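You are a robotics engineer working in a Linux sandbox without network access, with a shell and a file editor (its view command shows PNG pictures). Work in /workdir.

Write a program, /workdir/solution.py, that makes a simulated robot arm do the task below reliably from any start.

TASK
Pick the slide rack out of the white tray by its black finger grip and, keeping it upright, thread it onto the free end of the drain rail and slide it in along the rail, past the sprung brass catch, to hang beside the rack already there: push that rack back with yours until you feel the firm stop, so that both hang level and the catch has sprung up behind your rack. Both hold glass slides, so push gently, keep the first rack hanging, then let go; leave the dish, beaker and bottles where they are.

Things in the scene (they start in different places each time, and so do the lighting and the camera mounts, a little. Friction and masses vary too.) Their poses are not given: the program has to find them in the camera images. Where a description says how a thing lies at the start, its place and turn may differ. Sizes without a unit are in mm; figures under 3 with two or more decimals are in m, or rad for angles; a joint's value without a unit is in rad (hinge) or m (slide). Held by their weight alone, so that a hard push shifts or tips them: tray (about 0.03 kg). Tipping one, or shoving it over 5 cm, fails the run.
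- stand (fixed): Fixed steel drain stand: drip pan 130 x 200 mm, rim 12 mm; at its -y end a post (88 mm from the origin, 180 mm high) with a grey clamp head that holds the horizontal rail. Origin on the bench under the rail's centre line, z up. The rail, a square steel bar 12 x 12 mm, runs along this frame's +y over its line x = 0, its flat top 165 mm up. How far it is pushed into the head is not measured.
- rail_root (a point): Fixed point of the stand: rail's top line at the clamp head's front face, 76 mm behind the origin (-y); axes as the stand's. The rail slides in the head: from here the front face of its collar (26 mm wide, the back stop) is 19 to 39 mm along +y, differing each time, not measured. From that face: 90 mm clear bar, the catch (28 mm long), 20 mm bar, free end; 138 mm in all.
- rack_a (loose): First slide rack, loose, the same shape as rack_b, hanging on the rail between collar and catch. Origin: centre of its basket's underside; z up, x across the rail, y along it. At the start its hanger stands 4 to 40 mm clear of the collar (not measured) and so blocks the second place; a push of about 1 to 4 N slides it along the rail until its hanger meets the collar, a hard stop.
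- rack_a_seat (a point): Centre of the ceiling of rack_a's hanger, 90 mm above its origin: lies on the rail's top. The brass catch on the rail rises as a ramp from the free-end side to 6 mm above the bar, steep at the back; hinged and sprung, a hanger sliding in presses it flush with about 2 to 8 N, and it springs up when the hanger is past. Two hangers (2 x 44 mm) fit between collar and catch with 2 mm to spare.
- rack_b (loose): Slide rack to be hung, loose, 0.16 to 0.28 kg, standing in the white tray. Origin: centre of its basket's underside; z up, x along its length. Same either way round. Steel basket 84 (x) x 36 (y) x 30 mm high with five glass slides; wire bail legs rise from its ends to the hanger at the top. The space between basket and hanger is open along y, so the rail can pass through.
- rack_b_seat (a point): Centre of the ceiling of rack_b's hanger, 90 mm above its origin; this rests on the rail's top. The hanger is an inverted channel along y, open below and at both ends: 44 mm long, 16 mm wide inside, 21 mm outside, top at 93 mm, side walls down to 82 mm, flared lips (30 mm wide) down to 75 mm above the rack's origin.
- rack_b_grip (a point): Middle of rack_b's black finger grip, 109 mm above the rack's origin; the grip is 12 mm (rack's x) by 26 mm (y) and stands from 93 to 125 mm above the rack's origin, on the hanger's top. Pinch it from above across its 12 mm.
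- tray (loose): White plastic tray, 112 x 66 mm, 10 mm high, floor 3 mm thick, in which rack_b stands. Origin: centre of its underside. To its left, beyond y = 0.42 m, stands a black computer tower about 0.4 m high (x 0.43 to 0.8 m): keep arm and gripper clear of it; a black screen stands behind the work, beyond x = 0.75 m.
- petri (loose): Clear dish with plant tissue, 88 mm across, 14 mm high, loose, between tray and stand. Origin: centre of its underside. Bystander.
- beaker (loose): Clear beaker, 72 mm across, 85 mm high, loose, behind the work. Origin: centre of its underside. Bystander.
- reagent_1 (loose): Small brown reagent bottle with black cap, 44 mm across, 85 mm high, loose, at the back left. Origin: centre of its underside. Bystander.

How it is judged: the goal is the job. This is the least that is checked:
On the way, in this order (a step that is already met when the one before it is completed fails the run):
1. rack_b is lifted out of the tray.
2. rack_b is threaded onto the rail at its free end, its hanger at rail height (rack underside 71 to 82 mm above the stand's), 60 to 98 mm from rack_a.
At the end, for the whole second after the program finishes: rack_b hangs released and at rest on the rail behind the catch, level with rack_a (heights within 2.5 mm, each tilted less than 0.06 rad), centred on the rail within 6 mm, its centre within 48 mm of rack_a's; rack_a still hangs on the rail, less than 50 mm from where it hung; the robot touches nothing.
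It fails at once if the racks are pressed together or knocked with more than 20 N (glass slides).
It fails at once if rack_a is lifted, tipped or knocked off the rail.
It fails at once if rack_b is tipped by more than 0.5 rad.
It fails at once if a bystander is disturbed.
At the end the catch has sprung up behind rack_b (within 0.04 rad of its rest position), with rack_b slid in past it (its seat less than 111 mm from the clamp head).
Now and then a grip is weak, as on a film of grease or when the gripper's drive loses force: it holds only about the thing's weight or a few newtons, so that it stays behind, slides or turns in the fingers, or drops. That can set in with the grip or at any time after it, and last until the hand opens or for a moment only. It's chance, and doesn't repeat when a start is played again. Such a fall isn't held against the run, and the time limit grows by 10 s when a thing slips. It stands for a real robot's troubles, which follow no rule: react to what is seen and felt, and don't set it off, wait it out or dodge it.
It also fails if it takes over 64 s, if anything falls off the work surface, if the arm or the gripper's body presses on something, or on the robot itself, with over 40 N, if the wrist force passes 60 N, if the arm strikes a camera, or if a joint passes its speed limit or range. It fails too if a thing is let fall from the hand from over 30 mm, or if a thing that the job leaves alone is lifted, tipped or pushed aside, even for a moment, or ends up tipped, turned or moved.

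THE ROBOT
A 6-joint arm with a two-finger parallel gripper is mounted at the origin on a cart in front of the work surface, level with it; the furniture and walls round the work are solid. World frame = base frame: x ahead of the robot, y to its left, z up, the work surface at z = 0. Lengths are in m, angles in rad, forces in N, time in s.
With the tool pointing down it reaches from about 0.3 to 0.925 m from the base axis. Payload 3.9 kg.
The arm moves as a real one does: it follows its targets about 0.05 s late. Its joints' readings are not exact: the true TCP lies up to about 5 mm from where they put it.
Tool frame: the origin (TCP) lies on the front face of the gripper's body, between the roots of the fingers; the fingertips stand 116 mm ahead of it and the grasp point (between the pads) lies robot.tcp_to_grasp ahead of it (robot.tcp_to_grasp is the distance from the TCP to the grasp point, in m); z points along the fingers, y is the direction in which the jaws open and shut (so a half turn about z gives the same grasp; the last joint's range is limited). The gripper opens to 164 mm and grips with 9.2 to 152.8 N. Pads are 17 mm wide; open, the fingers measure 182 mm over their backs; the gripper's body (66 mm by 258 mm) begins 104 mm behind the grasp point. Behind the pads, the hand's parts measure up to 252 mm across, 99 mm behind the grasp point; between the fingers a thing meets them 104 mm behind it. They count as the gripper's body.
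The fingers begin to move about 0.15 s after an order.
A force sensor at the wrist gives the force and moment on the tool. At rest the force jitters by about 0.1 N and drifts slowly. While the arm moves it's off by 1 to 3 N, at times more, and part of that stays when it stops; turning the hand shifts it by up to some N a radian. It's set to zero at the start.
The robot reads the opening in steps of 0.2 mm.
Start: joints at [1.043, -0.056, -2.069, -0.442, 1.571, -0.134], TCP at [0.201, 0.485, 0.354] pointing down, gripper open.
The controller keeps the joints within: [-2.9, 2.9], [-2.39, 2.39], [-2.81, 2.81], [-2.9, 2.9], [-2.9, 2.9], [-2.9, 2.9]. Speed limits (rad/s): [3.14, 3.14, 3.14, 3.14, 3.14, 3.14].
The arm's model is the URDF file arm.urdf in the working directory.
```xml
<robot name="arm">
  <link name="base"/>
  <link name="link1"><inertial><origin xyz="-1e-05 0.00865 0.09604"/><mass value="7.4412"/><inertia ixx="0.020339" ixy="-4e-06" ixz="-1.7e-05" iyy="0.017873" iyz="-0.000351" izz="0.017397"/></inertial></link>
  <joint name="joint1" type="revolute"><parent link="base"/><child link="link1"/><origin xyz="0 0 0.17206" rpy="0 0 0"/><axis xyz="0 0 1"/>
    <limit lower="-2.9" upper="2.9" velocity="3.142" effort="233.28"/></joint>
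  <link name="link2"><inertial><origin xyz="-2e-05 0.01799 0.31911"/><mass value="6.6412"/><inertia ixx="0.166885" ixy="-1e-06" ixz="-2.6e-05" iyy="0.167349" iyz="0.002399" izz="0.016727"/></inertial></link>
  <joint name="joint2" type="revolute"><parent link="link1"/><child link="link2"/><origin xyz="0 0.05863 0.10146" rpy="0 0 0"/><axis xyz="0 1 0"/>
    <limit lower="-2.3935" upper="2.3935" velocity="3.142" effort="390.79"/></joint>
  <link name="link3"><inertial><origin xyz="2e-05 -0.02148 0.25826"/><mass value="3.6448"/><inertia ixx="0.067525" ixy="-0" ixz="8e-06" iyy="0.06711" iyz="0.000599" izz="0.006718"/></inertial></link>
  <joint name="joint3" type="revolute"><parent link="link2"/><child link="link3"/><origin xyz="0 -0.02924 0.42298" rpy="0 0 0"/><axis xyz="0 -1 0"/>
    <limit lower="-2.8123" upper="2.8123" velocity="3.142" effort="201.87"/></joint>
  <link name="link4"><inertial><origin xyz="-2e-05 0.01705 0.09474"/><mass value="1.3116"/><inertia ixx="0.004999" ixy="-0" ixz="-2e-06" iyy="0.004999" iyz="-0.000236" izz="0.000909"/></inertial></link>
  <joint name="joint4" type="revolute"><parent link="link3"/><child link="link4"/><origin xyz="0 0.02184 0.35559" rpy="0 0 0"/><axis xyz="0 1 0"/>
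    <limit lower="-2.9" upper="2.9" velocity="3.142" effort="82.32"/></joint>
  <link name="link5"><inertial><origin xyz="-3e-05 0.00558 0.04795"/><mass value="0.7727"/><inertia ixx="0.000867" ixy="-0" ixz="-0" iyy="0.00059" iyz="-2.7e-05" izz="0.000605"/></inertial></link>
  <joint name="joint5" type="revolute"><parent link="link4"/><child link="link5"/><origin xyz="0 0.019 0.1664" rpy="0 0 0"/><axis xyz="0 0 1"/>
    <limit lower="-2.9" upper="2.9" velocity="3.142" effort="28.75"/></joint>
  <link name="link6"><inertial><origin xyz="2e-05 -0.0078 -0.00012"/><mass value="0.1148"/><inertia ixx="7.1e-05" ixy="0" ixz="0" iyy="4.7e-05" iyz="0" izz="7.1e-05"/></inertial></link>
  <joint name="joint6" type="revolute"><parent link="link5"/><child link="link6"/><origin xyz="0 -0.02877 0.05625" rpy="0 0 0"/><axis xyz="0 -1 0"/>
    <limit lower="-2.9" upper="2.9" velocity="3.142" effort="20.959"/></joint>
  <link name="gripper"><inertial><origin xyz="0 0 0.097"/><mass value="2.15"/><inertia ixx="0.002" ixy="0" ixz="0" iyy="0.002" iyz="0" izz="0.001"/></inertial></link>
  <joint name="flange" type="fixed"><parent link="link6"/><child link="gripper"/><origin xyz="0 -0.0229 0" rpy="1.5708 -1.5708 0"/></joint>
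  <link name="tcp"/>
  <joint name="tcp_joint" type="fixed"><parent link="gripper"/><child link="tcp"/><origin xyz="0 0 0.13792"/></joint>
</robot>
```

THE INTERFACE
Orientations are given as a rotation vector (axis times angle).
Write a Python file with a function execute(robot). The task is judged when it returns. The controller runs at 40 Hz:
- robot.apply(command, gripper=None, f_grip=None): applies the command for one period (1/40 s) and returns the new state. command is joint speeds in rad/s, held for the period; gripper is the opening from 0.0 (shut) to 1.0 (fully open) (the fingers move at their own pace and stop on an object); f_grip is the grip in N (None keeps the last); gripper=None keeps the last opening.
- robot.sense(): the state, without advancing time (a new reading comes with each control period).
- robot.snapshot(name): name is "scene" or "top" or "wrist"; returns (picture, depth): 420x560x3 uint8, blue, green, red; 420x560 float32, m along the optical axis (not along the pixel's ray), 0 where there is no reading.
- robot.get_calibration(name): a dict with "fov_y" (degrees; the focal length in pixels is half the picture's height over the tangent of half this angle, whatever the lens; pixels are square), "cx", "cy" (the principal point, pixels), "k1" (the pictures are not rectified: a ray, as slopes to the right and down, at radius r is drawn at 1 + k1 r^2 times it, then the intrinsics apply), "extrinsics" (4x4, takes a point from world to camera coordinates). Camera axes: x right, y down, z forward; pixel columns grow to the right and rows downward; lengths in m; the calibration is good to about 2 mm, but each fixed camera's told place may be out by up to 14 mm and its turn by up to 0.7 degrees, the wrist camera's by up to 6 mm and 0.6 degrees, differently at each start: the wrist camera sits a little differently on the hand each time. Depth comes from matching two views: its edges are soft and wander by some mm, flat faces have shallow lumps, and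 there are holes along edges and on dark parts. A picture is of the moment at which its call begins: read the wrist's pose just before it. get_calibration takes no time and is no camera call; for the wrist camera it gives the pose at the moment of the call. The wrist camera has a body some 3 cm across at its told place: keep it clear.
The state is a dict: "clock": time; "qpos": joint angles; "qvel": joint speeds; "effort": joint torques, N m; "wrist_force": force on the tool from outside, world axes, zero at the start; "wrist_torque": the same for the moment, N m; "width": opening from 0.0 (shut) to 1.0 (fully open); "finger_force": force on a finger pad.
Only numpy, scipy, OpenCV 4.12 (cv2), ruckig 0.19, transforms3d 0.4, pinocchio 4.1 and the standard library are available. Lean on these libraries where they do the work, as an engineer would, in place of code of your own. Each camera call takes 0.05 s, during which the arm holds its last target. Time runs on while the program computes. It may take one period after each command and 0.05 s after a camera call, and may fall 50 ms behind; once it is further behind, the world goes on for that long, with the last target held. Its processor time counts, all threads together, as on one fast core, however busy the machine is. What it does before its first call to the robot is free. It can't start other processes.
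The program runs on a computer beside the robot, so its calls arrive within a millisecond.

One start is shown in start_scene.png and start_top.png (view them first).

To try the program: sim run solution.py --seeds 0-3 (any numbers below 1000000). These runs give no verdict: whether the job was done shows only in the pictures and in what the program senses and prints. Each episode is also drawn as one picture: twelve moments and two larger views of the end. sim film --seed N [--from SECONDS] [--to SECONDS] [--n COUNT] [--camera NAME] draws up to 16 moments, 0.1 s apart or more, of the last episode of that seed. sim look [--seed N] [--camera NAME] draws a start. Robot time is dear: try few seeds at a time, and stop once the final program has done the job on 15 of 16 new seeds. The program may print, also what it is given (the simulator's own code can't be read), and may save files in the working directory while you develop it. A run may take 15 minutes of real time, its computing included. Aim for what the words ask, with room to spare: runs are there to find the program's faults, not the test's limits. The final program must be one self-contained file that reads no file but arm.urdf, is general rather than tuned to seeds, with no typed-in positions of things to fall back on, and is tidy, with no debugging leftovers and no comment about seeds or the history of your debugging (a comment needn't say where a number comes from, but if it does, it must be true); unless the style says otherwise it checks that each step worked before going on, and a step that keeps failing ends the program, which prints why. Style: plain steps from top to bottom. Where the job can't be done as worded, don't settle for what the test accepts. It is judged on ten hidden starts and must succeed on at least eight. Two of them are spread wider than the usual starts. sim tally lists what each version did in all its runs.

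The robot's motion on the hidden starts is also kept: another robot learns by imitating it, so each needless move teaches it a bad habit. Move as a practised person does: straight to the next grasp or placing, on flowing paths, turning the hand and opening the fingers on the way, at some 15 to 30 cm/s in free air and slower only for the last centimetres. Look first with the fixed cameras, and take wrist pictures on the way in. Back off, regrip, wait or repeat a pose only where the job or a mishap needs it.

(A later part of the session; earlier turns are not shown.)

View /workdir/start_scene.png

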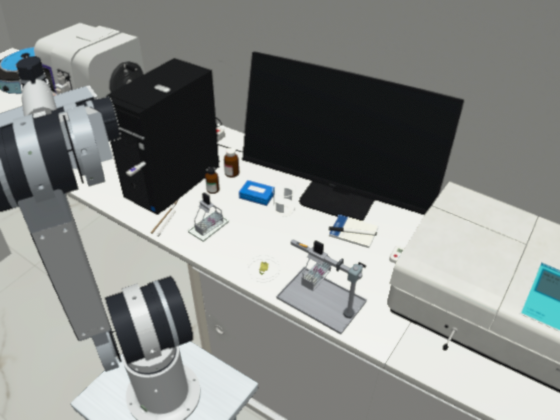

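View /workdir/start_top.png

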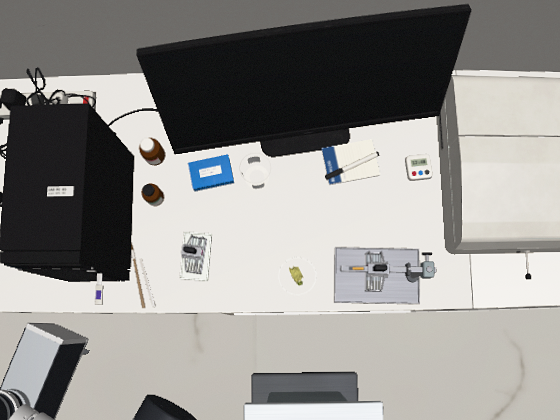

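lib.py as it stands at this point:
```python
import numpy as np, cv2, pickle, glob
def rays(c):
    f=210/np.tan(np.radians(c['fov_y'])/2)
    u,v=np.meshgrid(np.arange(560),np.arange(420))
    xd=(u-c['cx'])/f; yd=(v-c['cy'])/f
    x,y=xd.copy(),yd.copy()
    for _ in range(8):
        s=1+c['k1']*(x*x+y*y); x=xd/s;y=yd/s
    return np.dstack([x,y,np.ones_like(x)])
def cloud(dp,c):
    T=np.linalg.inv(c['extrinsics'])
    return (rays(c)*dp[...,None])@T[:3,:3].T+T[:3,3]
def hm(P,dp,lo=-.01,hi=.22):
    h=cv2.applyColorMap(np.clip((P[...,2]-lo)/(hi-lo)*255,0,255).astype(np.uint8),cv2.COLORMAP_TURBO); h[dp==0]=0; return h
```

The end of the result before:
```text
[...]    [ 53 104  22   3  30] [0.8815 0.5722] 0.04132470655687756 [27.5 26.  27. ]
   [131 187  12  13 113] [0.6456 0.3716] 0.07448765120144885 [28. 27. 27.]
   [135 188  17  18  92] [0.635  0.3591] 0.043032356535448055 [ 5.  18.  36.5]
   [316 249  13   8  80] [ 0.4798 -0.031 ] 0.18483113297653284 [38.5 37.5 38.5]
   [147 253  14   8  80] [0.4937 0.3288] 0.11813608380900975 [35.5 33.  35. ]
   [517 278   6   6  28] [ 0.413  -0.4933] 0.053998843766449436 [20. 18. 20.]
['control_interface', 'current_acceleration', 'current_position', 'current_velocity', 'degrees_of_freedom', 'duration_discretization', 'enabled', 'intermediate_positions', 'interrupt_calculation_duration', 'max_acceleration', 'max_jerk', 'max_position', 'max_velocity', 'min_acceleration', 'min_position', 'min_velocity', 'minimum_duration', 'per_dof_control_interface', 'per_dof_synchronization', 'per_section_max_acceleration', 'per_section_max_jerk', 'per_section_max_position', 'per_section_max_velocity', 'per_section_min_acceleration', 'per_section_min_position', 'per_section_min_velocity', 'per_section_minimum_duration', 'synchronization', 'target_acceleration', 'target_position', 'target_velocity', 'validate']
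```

```bash
cd /workdir; cat > probe2.py <<'E'
import numpy as np, pickle, time, cv2, pinocchio as pin
DT=.025
MODEL=pin.buildModelFromUrdf('arm.urdf');DATA=MODEL.createData();TCP=MODEL.getFrameId('tcp')
def fk(q):
    pin.framesForwardKinematics(MODEL,DATA,q);return DATA.oMf[TCP].homogeneous.copy()
def rays(c):
    f=210/np.tan(np.radians(c['fov_y'])/2)
    u,v=np.meshgrid(np.arange(560),np.arange(420))
    xd=(u-c['cx'])/f; yd=(v-c['cy'])/f
    x,y=xd.copy(),yd.copy()
    for _ in range(5):
        s=1+c['k1']*(x*x+y*y); x=xd/s;y=yd/s
    return np.dstack([x,y,np.ones_like(x)])
def execute(robot):
    c=robot.get_calibration('top');im,dp=robot.snapshot('top')
    T=np.linalg.inv(c['extrinsics']);P=(rays(c)*dp[...,None])@T[:3,:3].T+T[:3,3]
    ok=(dp>0)&(abs(P[...,2])<.03)&(P[...,0]>.4);H=P[...,2]-np.median(P[ok,2])
    n,L,st,ce=cv2.connectedComponentsWithStats((im.max(2)<60).astype(np.uint8))
    for i in range(1,n):
        M=(L==i)&(dp>0)
        if 40<st[i,4]<110 and M.sum()>3:
            h=np.median(H[M])
            if .1<h<.13:b=np.median(P[M],0)
            if .17<h<.21:a=np.median(P[M],0)
    R=P[(dp>0)&(H>.14)&(np.linalg.norm(P[...,:2]-a[:2],axis=2)<.15)][:,:2]
    u=np.linalg.svd(R-R.mean(0),full_matrices=False)[2][0];u*=np.sign(u[1])
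    print(a,b,u)
    s=robot.sense();q=s['qpos'].copy();T=fk(q)
    p=np.r_[T[:3,3]+T[:3,2]*.1042,np.arctan2(T[1,0],T[0,0])]
    log=[];pics=[]
    def step(p,g):
        nonlocal q
        cs,sn=np.cos(p[3]),np.sin(p[3]);R=np.array([[cs,sn,0],[sn,-cs,0],[0,0,-1]]);q2=q.copy()
        for _ in range(2):
            T=fk(q2);J=pin.computeFrameJacobian(MODEL,DATA,q2,TCP,pin.LOCAL_WORLD_ALIGNED)
            q2=q2+np.linalg.solve(J,np.r_[p[:3]+[0,0,.1042]-T[:3,3],pin.log3(R@T[:3,:3].T)])
        s=robot.apply((q2-q)/DT,gripper=g);q=q2;log.append((p.copy(),s))
    def go(t,D,g=None):
        nonlocal p
        t=np.array(t);N=int(D/DT)
        for i in range(1,N+1):
            x=i/N;step(p+(t-p)*x**3*(10-15*x+6*x*x),g)
        p=t
    def pic():
        for _ in range(6):step(p,None)
        s=robot.sense();c=robot.get_calibration('wrist');pics.append((*robot.snapshot('wrist'),c,s))
    go([.3,.25,.25,-1],1.8,.25)
    go([b[0],b[1],.22,-np.pi/2],1.5);pic()
    go([b[0],b[1],.17,-np.pi/2],.7);pic()
    go([b[0],b[1],.145,-np.pi/2],.7);pic()
    yaw=np.arctan2(-u[1],-u[0])
    go([*(a[:2]+u*.16),.24,yaw],1.8,.073);pic()
    go([*(a[:2]+u*.15),.19,yaw],.8);pic()
    go([*(a[:2]+u*.11),.195,yaw],.8);pic()
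    pickle.dump((pics,log),open('data/w_%d.pkl'%time.time_ns(),'wb'))
E
sim run probe2.py --seeds 0-1; cat > v3.py <<'E'
from lib import *
for k,f in enumerate(sorted(glob.glob('data/w_*'))):
    pics,log=pickle.load(open(f,'rb'))
    t=[np.vstack([im[:300],hm(cloud(dp,c),dp)[:300]]) for im,dp,c,s in pics]
    cv2.imwrite('ab'[k]+'.png',np.vstack([np.hstack(t[:3]),np.hstack(t[3:])]))
E
python3 v3.py
```

View /workdir/a.png

View /workdir/b.png

```text
seed 0: ran (10.89 s, 0.29 s of it while the program computed)
  peaks (forces smoothed over 0.04 s; joint_speed as a share of its limit): {'wrist_N': 1.83, 'joint_speed': 0.55}
  printed:
    [ 0.4711663  -0.10278229  0.18435883] [0.58334978 0.14001783 0.11725162] [0.24986488 0.96828071]
seed 1: ran (10.77 s, 0.17 s of it while the program computed)
  peaks (forces smoothed over 0.04 s; joint_speed as a share of its limit): {'wrist_N': 1.87, 'joint_speed': 0.55}
  printed:
    [0.49854624 0.00416559 0.18540318] [0.5288485  0.26529737 0.11157857] [-0.22393738  0.97460353]
seed 0 drawn, picture: /workdir/pics/film_8_0.png
seed 1 drawn, picture: /workdir/pics/film_8_1.png
2 run
```

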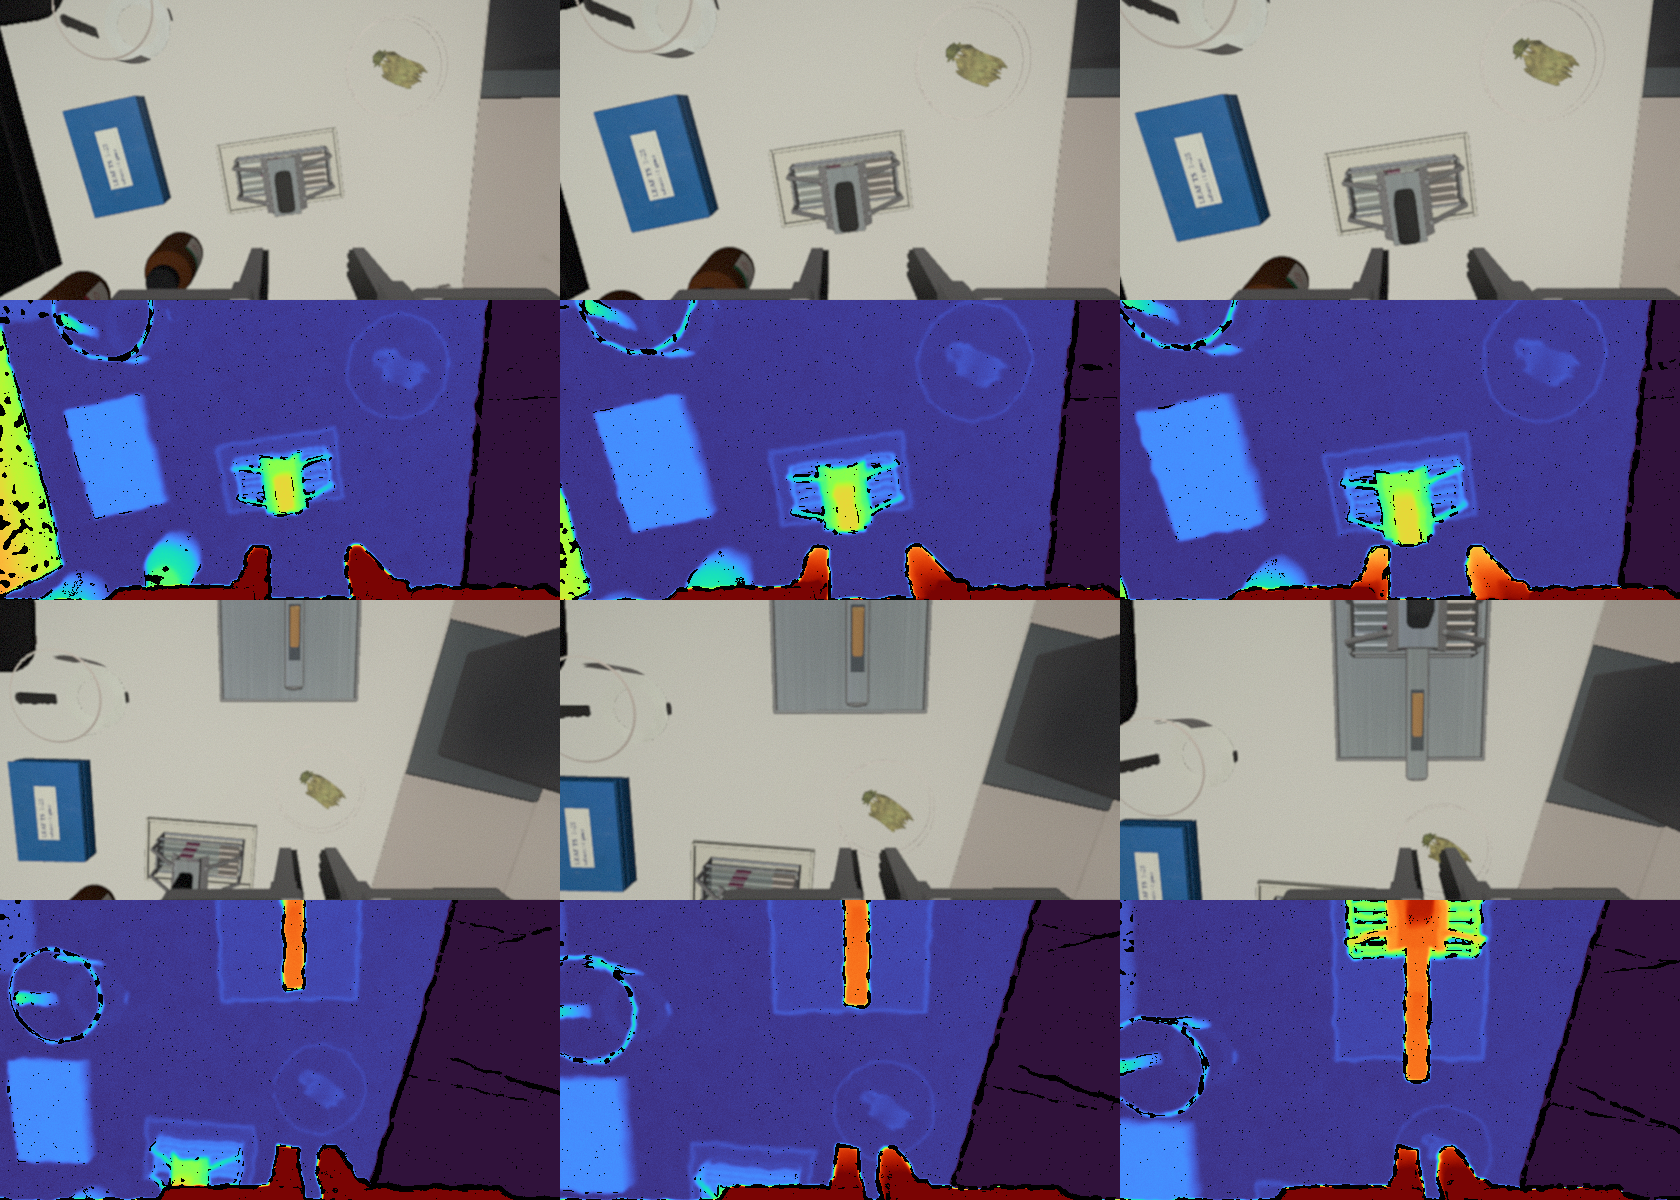

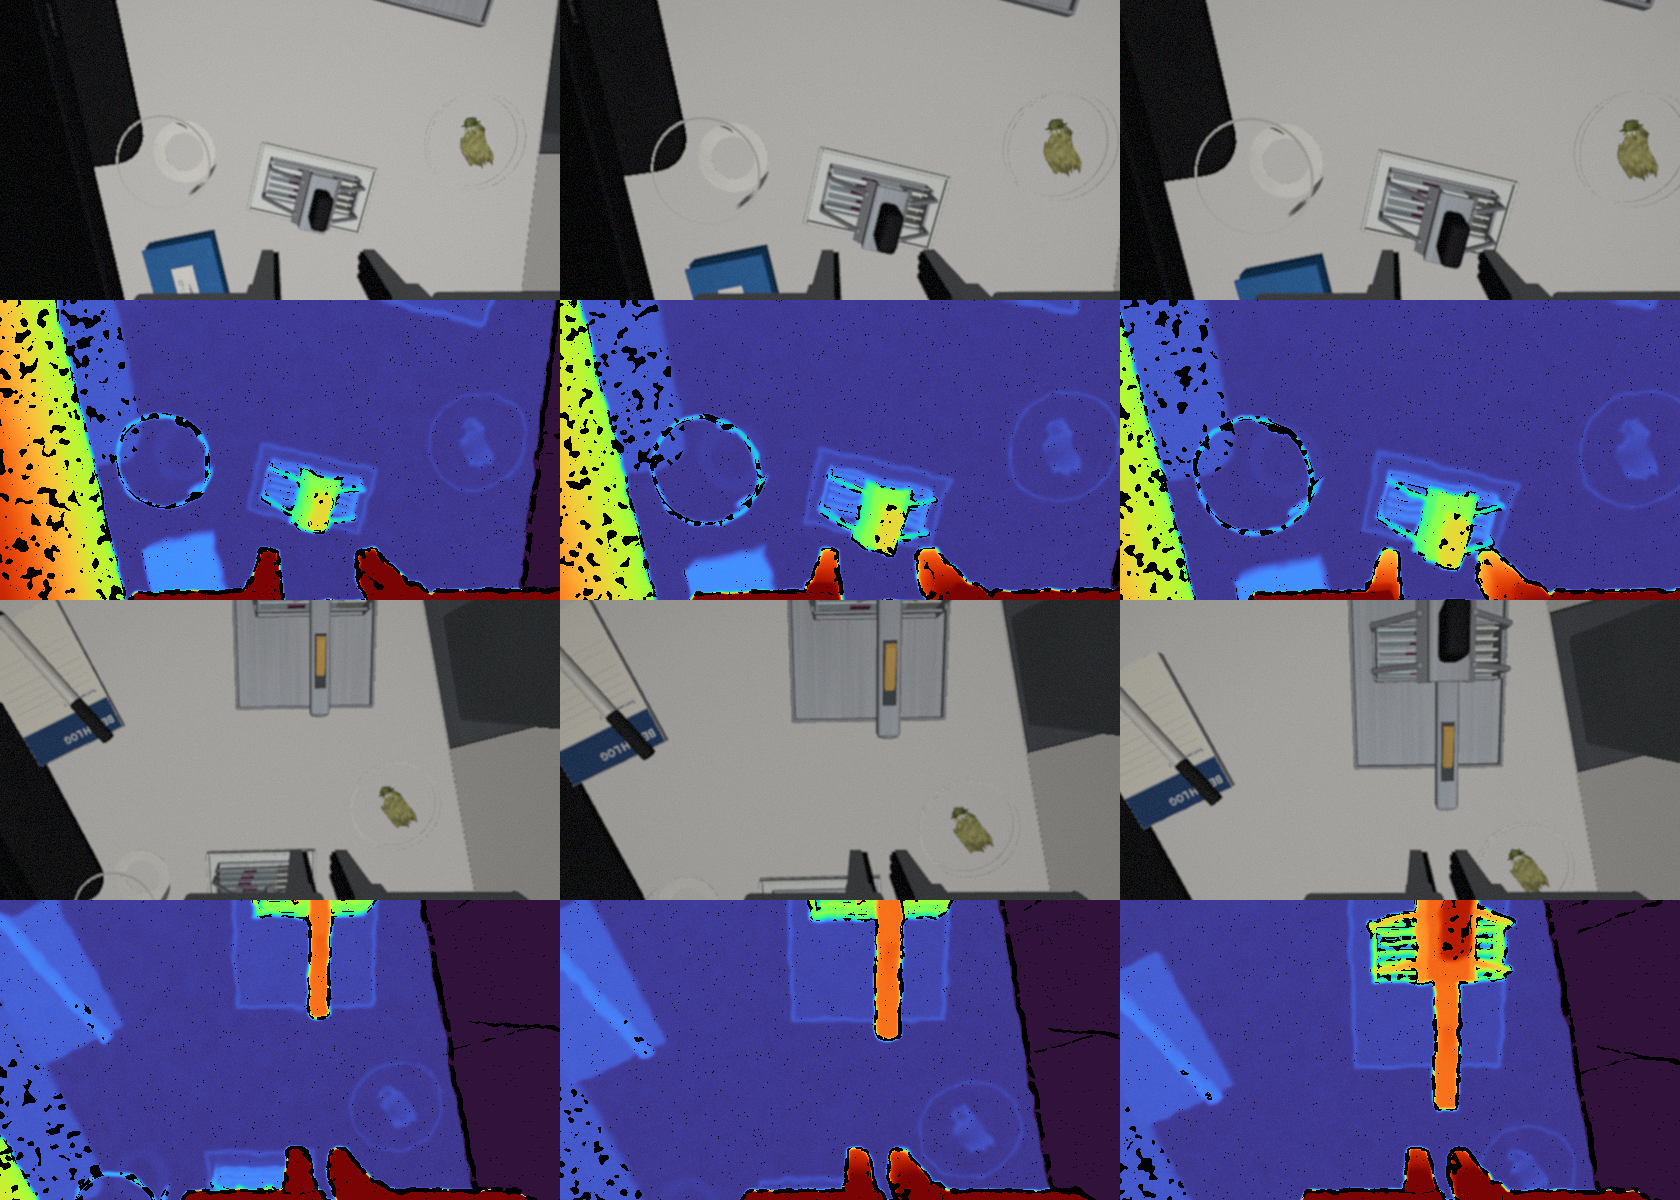

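```bash
cd /workdir; cat > v4.py <<'E'
from lib import *
from probe2 import fk
np.set_printoptions(precision=1,suppress=True,linewidth=200)
rows=[]
for k,f in enumerate(sorted(glob.glob('data/w_*'))):
    pics,log=pickle.load(open(f,'rb'))
    z=lambda a:cv2.resize(a,None,fx=4,fy=4,interpolation=cv2.INTER_CUBIC)
    rows.append(np.hstack([z(pics[1][0][120:300,200:420]),z(pics[5][0][70:250,240:380]),z(pics[5][0][120:300,260:360])]))
    for j,(im,dp,c,s) in enumerate(pics):
        P=cloud(dp,c)
        ok=(dp>0)&(abs(P[...,2])<.012)
        Q=P[ok];T=fk(s['qpos']);A=np.c_[Q[:,:2]-T[:2,3],np.ones(len(Q))];w=np.ones(len(Q),bool)
        for t in (.004,.002,.002):
            kk=np.linalg.lstsq(A[w],Q[w,2],rcond=None)[0];w=abs(A@kk-Q[:,2])<t
        H=P[...,2]-(P[...,:2]-T[:2,3])@kk[:2]-kk[2]
        print(k,j,kk*1000,'std',np.std((A@kk-Q[:,2])[w])*1000, s['width']*164, s['wrist_force'])
        if j in(1,): 
            M=(im.max(2)<50)&(H>.1)&(H<.14)&(dp>0); M[:,:240]=0;M[245:]=0;print(' grip',np.percentile(H[M],[10,50,75,90])*1000)
        if j>=3:
            M=(H>.15)&(H<.18)&(dp>0);M[240:]=0;M[:(60 if j==5 else 0)]=0;print(' rail',np.percentile(H[M],[10,50,75,90])*1000)
    print(H[150,280:340]*1000)
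    Pt=(P-T[:3,3])@T[:3,:3]
    for r in (252,256,260,270): print(r,np.where(dp[r,275:355:2]>0,Pt[r,275:355:2,2]*1000,0).astype(int))
    e=np.array([np.r_[fk(s['qpos'])[:3,3]-[0,0,.1042]-p[:3],s['wrist_force']] for p,s in log]); print((e*[1e3,1e3,1e3,1,1,1])[::25].T)
cv2.imwrite('a.png',np.vstack(rows))
E
python3 v4.py
```

View /workdir/a.png

View /workdir/pics/film_8_0.png

```text
0 0 [-3.5 -3.9  2.5] std 0.8460473553738618 41.06997439960989 [-0.3  1.3 -0.3]
0 1 [-3.7 -4.1  2.3] std 0.8035453048594989 41.06997439960989 [-0.9  0.7 -0.2]
 grip [117.9 126.7 127.8 128.3]
0 2 [-3.7 -4.1  2.2] std 0.7877804421150287 41.06997439960989 [-0.5  1.2  0.3]
0 3 [-5.1 -3.4  2.9] std 0.8763811039553497 11.947628916250151 [-1.   0.6 -0.1]
 rail [159.1 164.3 165.7 167.3]
0 4 [-5.4 -3.8  2.6] std 0.8393925271320402 11.947628916250151 [-0.8  0.7  0.3]
 rail [160.1 164.3 165.6 167.6]
0 5 [-5.8 -1.7  2.6] std 0.827454920984967 11.947628916250151 [-0.8  1.3 -0.1]
 rail [160.1 164.4 165.4 167.3]
[  4.1   5.6   8.9  22.9 416.8 416.8 132.6 153.4 160.2 162.8 163.9 165.5 164.1 165.5 165.2 165.  164.5 164.5 165.5 164.  164.5 165.5 164.4 163.7 164.2 163.8 159.2 416.8 416.8 416.8 416.8   9.5   3.8
   4.5   4.3   2.6   2.7   5.    2.7   4.1   3.    3.9   3.3   5.    3.9   4.    3.9   3.1   3.9   4.1   3.6   4.2   3.1   4.4   4.    4.6   4.9   3.7   3.2   5.7]
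252 [269   0 115 103 104 104 104 105 107 107 121   0 268 296 297 297 294 291 288 289 287 269   0 155 115 105 102 103 102 104 114   0   0   0 284 290 293 295 297 296]
256 [  0   0 107  98  98  98  97  97  97  99 109   0 260 294 297 296 292 290 288 290 280 232 164 119 102  99  98  96  97  97  97  99   0   0   0   0 287 293 296 297]
260 [  0 129  96  91  92  92  91  90  92  93 104   0   0 294 297 296 296 296 292 293 290 261 188 125 100  94  93  91  90  90  91  89  88  96 125   0 267 292 296 296]
270 [  0   0  78  76  76  77  76  76  76  77   0  90   0   0 290 295 296 296 296 295 288 207   0  93  85  80  78  77  76  77  77  75  76  77  76  77  77  84   0   0]
[[  0.1  -3.6  -3.   -0.3 -12.4  -1.8   0.9   0.5   0.3   2.3   2.8   0.3  -0.1   0.    0.3]
 [  0.1   9.4   8.1   0.2  -0.8  -0.3   0.3   0.1   0.1   3.4   4.    0.    1.    1.2  -0. ]
 [ -0.    0.8   1.    0.8   1.6   0.    7.4   1.5   0.2  -2.5  -2.7   0.4   5.4   0.1   0.3]
 [  0.1  -0.9  -0.5  -1.   -1.5  -0.1  -0.6  -0.9  -0.6  -0.3  -1.1  -0.8   0.1  -1.1  -0.3]
 [  0.2   1.3  -0.    0.8  -0.1   1.1   1.7   0.7   1.2   2.1   0.2   0.5   0.3   1.9   0.6]
 [ -0.2  -1.2   0.4   0.3   2.4  -0.5   0.4   0.3   0.1  -0.7   0.2   0.    1.2  -0.2   0.2]]
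1 0 [ 1.  -2.5  2.6] std 0.8345859948529935 41.06997439960989 [-0.3 -1.5 -0.4]
1 1 [ 1.  -2.2  2.4] std 0.8059181872375076 41.06997439960989 [-0.1 -1.6  0.1]
 grip [111.4 127.  128.  128.5]
1 2 [ 1.1 -2.1  2.4] std 0.7896059028836719 41.06997439960989 [-0.  -1.4 -0.1]
1 3 [-0.2 -4.9  2.7] std 0.862481843191292 11.947628916250151 [-0.  -1.2 -0.4]
 rail [158.9 164.4 165.4 167.3]
1 4 [-0.5 -4.6  2.6] std 0.8254487217163228 11.947628916250151 [-0.3 -1.3  0.2]
 rail [160.2 164.5 165.3 167. ]
1 5 [-0.5 -3.4  2.6] std 0.8178006331571541 11.947628916250151 [-0.1 -1.1 -0.5]
 rail [156.5 164.8 166.7 168. ]
[  3.9   5.3   4.7   6.    4.1   3.9   3.    3.8   3.6   4.8   3.2   3.6   3.4   3.9   2.6   3.9   2.3   3.2   4.8   3.5   5.    4.8   3.1   4.9   4.1   3.9   4.4   3.1   4.3   5.2   3.3   4.    5.2
  11.8 416.5 416.5 416.5 416.5 158.1 163.4 164.  164.7 165.5 165.9 167.2 167.5 166.7 168.  166.1 166.8 166.5 168.6 165.8 166.  164.7 164.4 161.6 150.4 416.5 416.5]
252 [299 296 297 297 296 276   0 137 107 104 104 105 106 107 113 126   0   0 296 297 297 297 297 298 297 295 295 282   0   0 109 108 109 110 113 124   0   0   0 295]
256 [297 297 297 297 294   0   0   0 102  99  99  99 100 100 100 104 139   0 289 297 296 298 296 297 297 294   0   0 117   0   0 100 101 101 101 101 103   0   0   0]
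260 [296 298 297 298 292   0   0 108  94  94  95  96  94  96   0  96 102   0   0 292 296 297 295 297 297 293   0   0 108  98   0   0  94  94  94  94  94  94 100   0]
270 [296 298 297 294 276   0   0  84  80  81  79  79  79  80  81  82  83  87 124   0 295 296 296 296 297 289   0   0 108   0   0   0  82  81  80  79  80  78  79  78]
[[  0.   -3.6  -3.   -0.4 -15.3  -2.3   0.8   0.5   0.3   2.5   3.    0.2   0.5   0.8   0.4]
 [  0.1   9.4   8.1   0.4   5.9   0.5  -0.1  -0.1   0.    3.    3.2  -0.    0.9   1.1  -0.1]
 [ -0.    0.8   1.    0.7   1.6  -0.1   7.3   1.5   0.2  -2.6  -2.8   0.2   5.5   0.1   0.5]
 [ -0.   -0.3   0.4  -0.4   0.    1.2  -0.4  -0.3  -0.2  -0.3  -0.6  -0.3  -0.9   0.2   0.1]
 [  0.    1.4  -0.6  -0.5  -2.3  -1.1  -2.4  -1.4  -1.2  -0.6  -2.1  -1.5  -0.5  -0.5  -1.6]
 [ -0.2  -0.9   0.9  -0.4   0.3  -0.8   0.4   0.8  -0.1  -0.1  -0.6  -0.1  -0.2  -0.   -0.3]]
```

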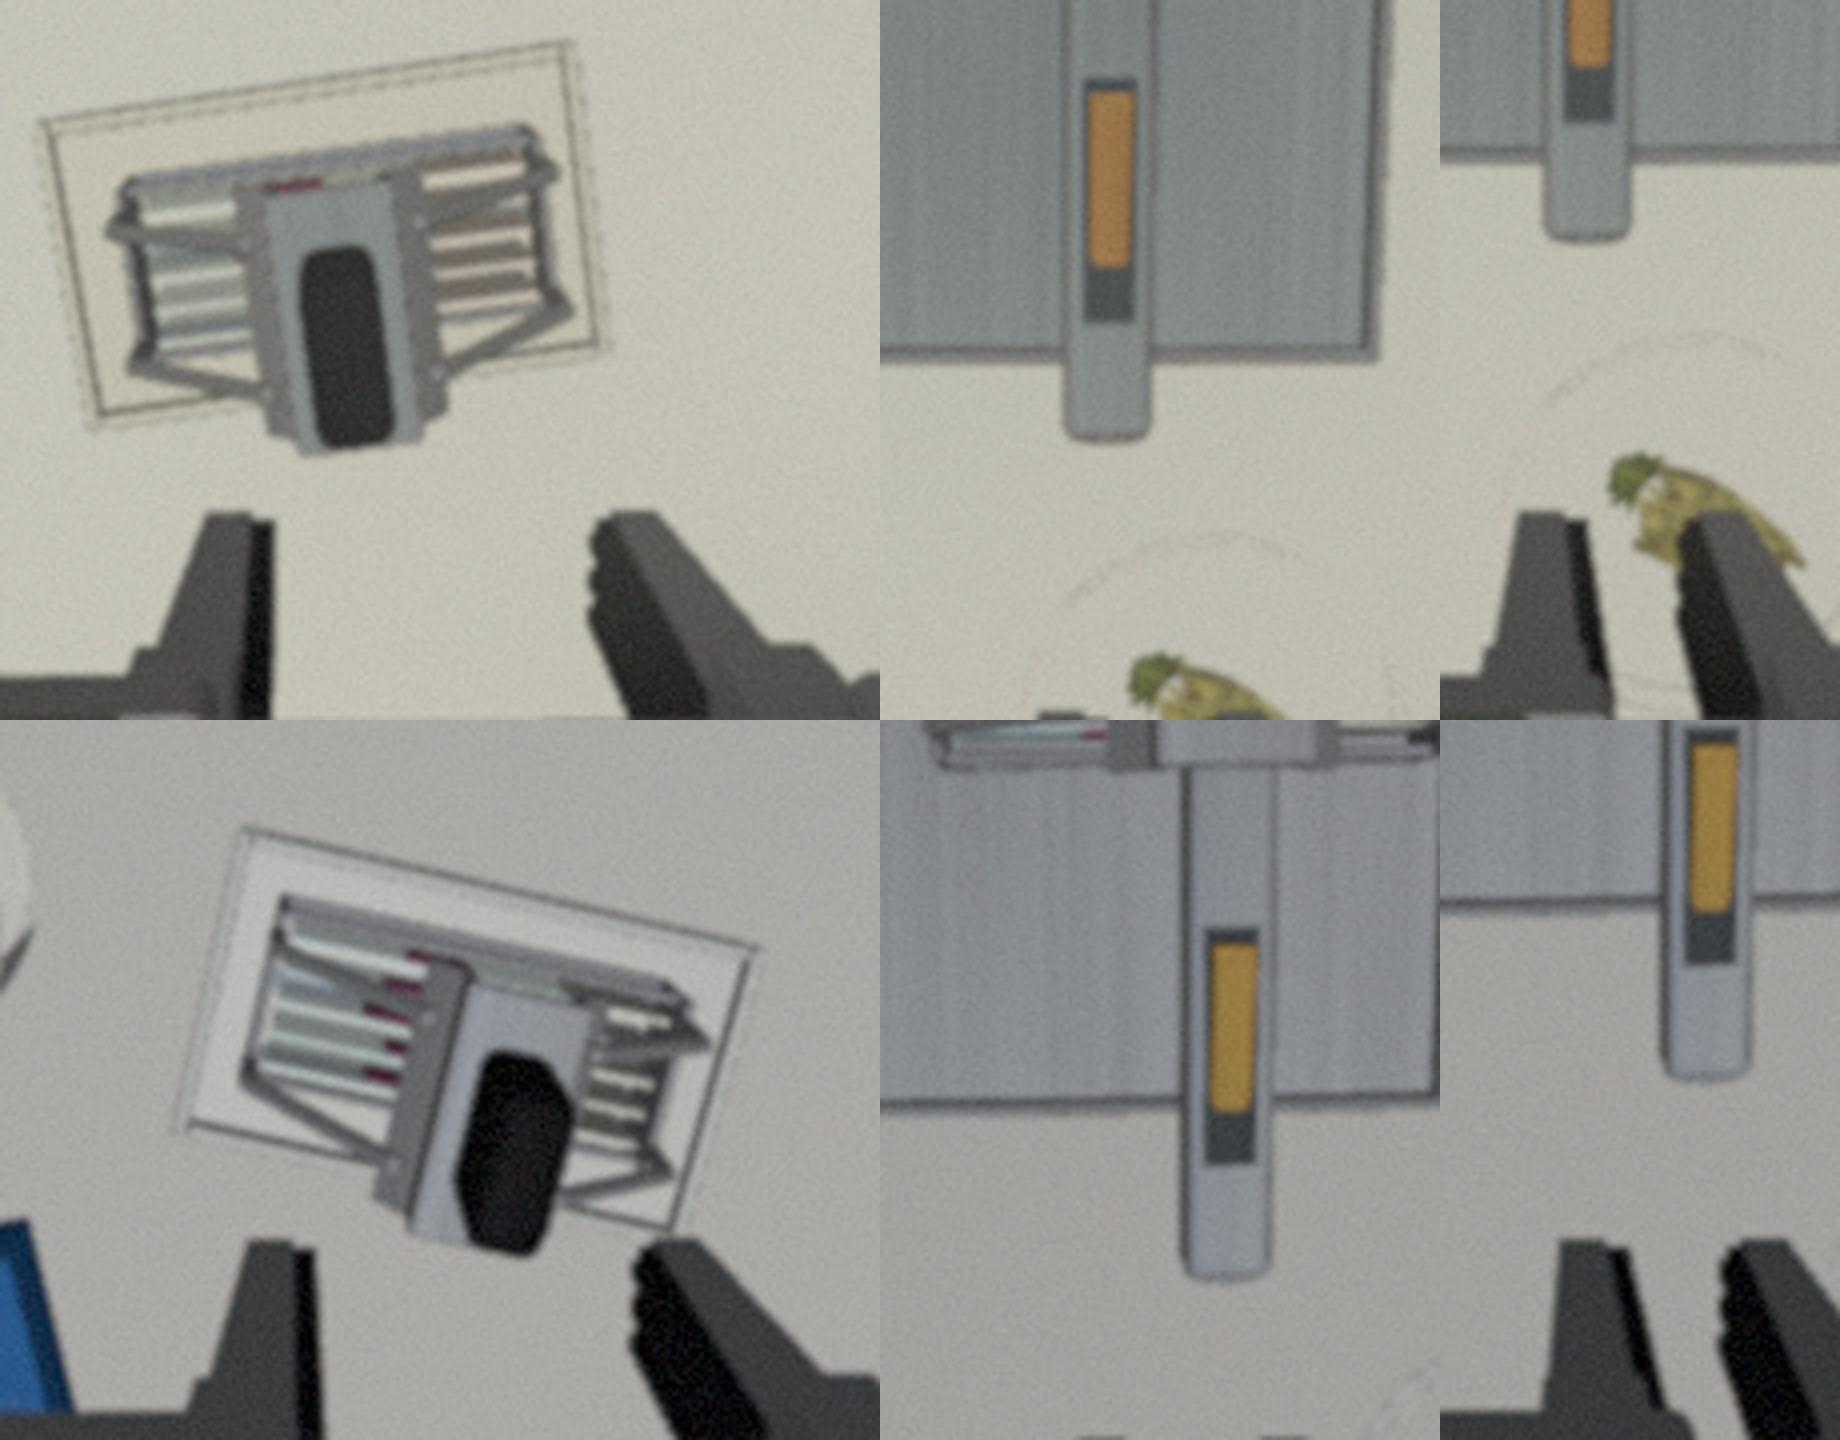

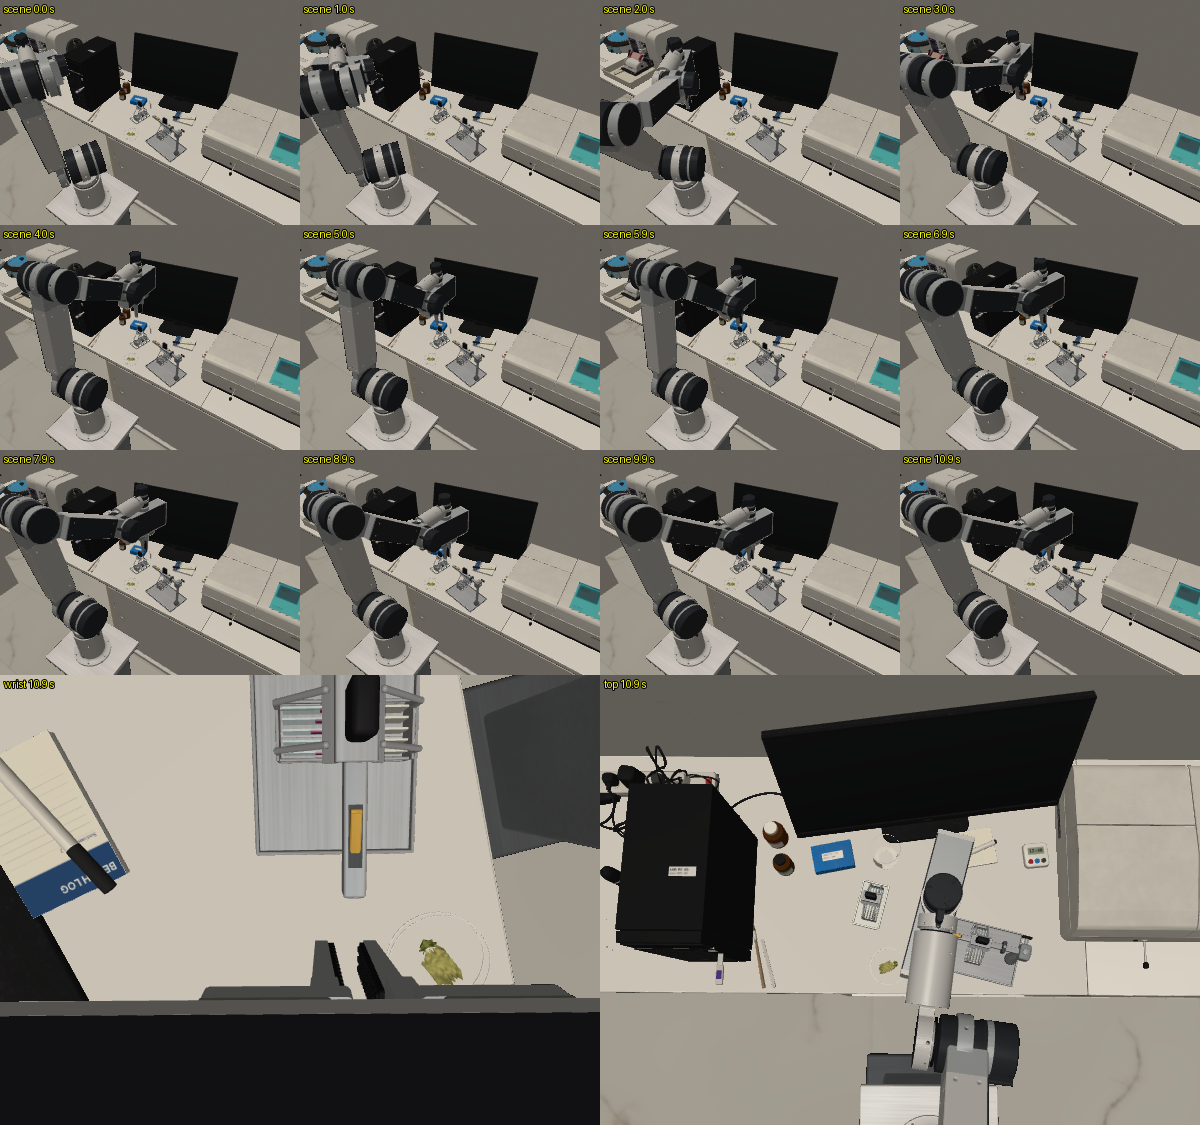

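```bash
cd /workdir; cat > v5.py <<'E'
from lib import *
from probe2 import fk
np.set_printoptions(precision=2,suppress=True,linewidth=220)
rows=[]
S=[(*d['wrist'],d['s']) for d in (pickle.load(open(f,'rb')) for f in sorted(glob.glob('data/p_*')))]
for f in sorted(glob.glob('data/w_*')): S+=pickle.load(open(f,'rb'))[0][:2]
for im,dp,c,s in S:
    T=fk(s['qpos']);P=(cloud(dp,c)-T[:3,3])@T[:3,:3]*1000
    M=(dp>0);M[:325]=0
    Q=P[M];A=np.c_[Q[:,:2]-[20,-20],np.ones(len(Q))];k=np.linalg.lstsq(A,Q[:,2],rcond=None)[0]
    w=s['width']*82
    out=[]
    for sg in (-1,1):
        F=(dp>0)&(P[...,2]>80)&(P[...,2]<100)&(abs(P[...,1]*sg-w-7)<14)&(abs(P[...,0])<25)
        Q2=P[F];x=np.percentile(Q2[:,0],70);G=Q2[Q2[:,0]>x-1.2]
        out+=[np.median(G[:,0]),np.median(G[:,1])-sg*w]
    print('top',k*[1e3,1e3,1],np.std(A@k-Q[:,2]).round(2),'fing',np.array(out), 'mid',(out[1]+out[3])/2)
    rows.append(cv2.resize(np.clip(im[235:325]*1.5,0,255).astype(np.uint8),None,fx=3,fy=3,interpolation=cv2.INTER_CUBIC))
print(P[244:330:2,268].T)
cv2.imwrite('a.png',np.vstack(rows[:3]+rows[-3:-1]))
E
python3 v5.py
```

View /workdir/a.png

```text
top [-3476.45     1.6      0.61] 8.63 fing [ 8.29 -3.71  7.85  3.2 ] mid -0.2518324583892948
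top [-3204.75    15.55    -6.93] 9.1 fing [ 5.98 -8.09  5.91 -1.56] mid -4.822960104223206
top [-2325.99     2.36   -18.31] 9.59 fing [ 4.54 -2.31  3.34  4.68] mid 1.1862177020895501
top [-2931.57     7.86   -10.99] 9.31 fing [ 5.68 -2.21  5.15  4.94] mid 1.3646890372670342
top [-2214.03    -2.59   -14.13] 7.97 fing [13.35 -1.58 11.98  5.82] mid 2.1186517659406334
top [-4317.83    20.06    15.61] 8.36 fing [ 9.76 -3.82 10.13  3.14] mid -0.34143653410787067
top [-3160.05     6.22    -7.24] 9.08 fing [ 6.37 -8.56  6.63 -0.06] mid -4.313483500468605
top [-3918.94    12.08     1.29] 9.12 fing [ 6.45 -8.96  6.44  0.05] mid -4.454329318568666
top [-2758.6      5.49   -12.87] 9.34 fing [ 5.72 -3.6   5.11  5.84] mid 1.1229791794928143
top [-2966.03     9.26   -10.75] 9.3 fing [ 5.61 -3.62  5.42  5.91] mid 1.1467936669686836
[[ -40.57  -38.54   78.48    1.34    5.66    5.97    6.21    6.09    6.      6.23    5.71    5.9     5.58    5.54    5.72    5.42    5.6     5.98    5.5     7.14    9.8    11.37   11.54   12.87   78.48   22.49   24.2
    24.34   24.7    24.52   27.08   29.67   30.02   30.55   30.44   30.5    30.72   30.65   78.48   30.6    29.97   30.83   30.44]
 [ -26.93  -26.73  -20.73  -24.58  -24.31  -24.25  -24.19  -24.15  -24.11  -24.06  -24.04  -23.99  -23.96  -23.92  -23.88  -23.85  -23.81  -23.75  -23.74  -23.64  -23.5   -23.4   -23.37  -23.29  -20.73  -22.87  -22.78
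   -22.75  -22.72  -22.7   -22.59  -22.48  -22.45  -22.41  -22.4   -22.38  -22.36  -22.35  -20.73  -22.32  -22.32  -22.28  -22.28]
 [ 272.68  260.17 -119.75  123.31  106.35  102.15   98.28   95.58   92.88   89.3    87.96   84.63   82.82   80.27   77.21   75.5    72.54   69.13   68.03   61.57   52.69   46.72   44.31   39.16 -119.75   12.73    7.22
     5.45    3.22    2.26   -4.82  -11.8   -13.73  -16.01  -16.9   -18.1   -19.62  -20.51 -119.75  -22.44  -22.16  -24.86  -25.03]]
```

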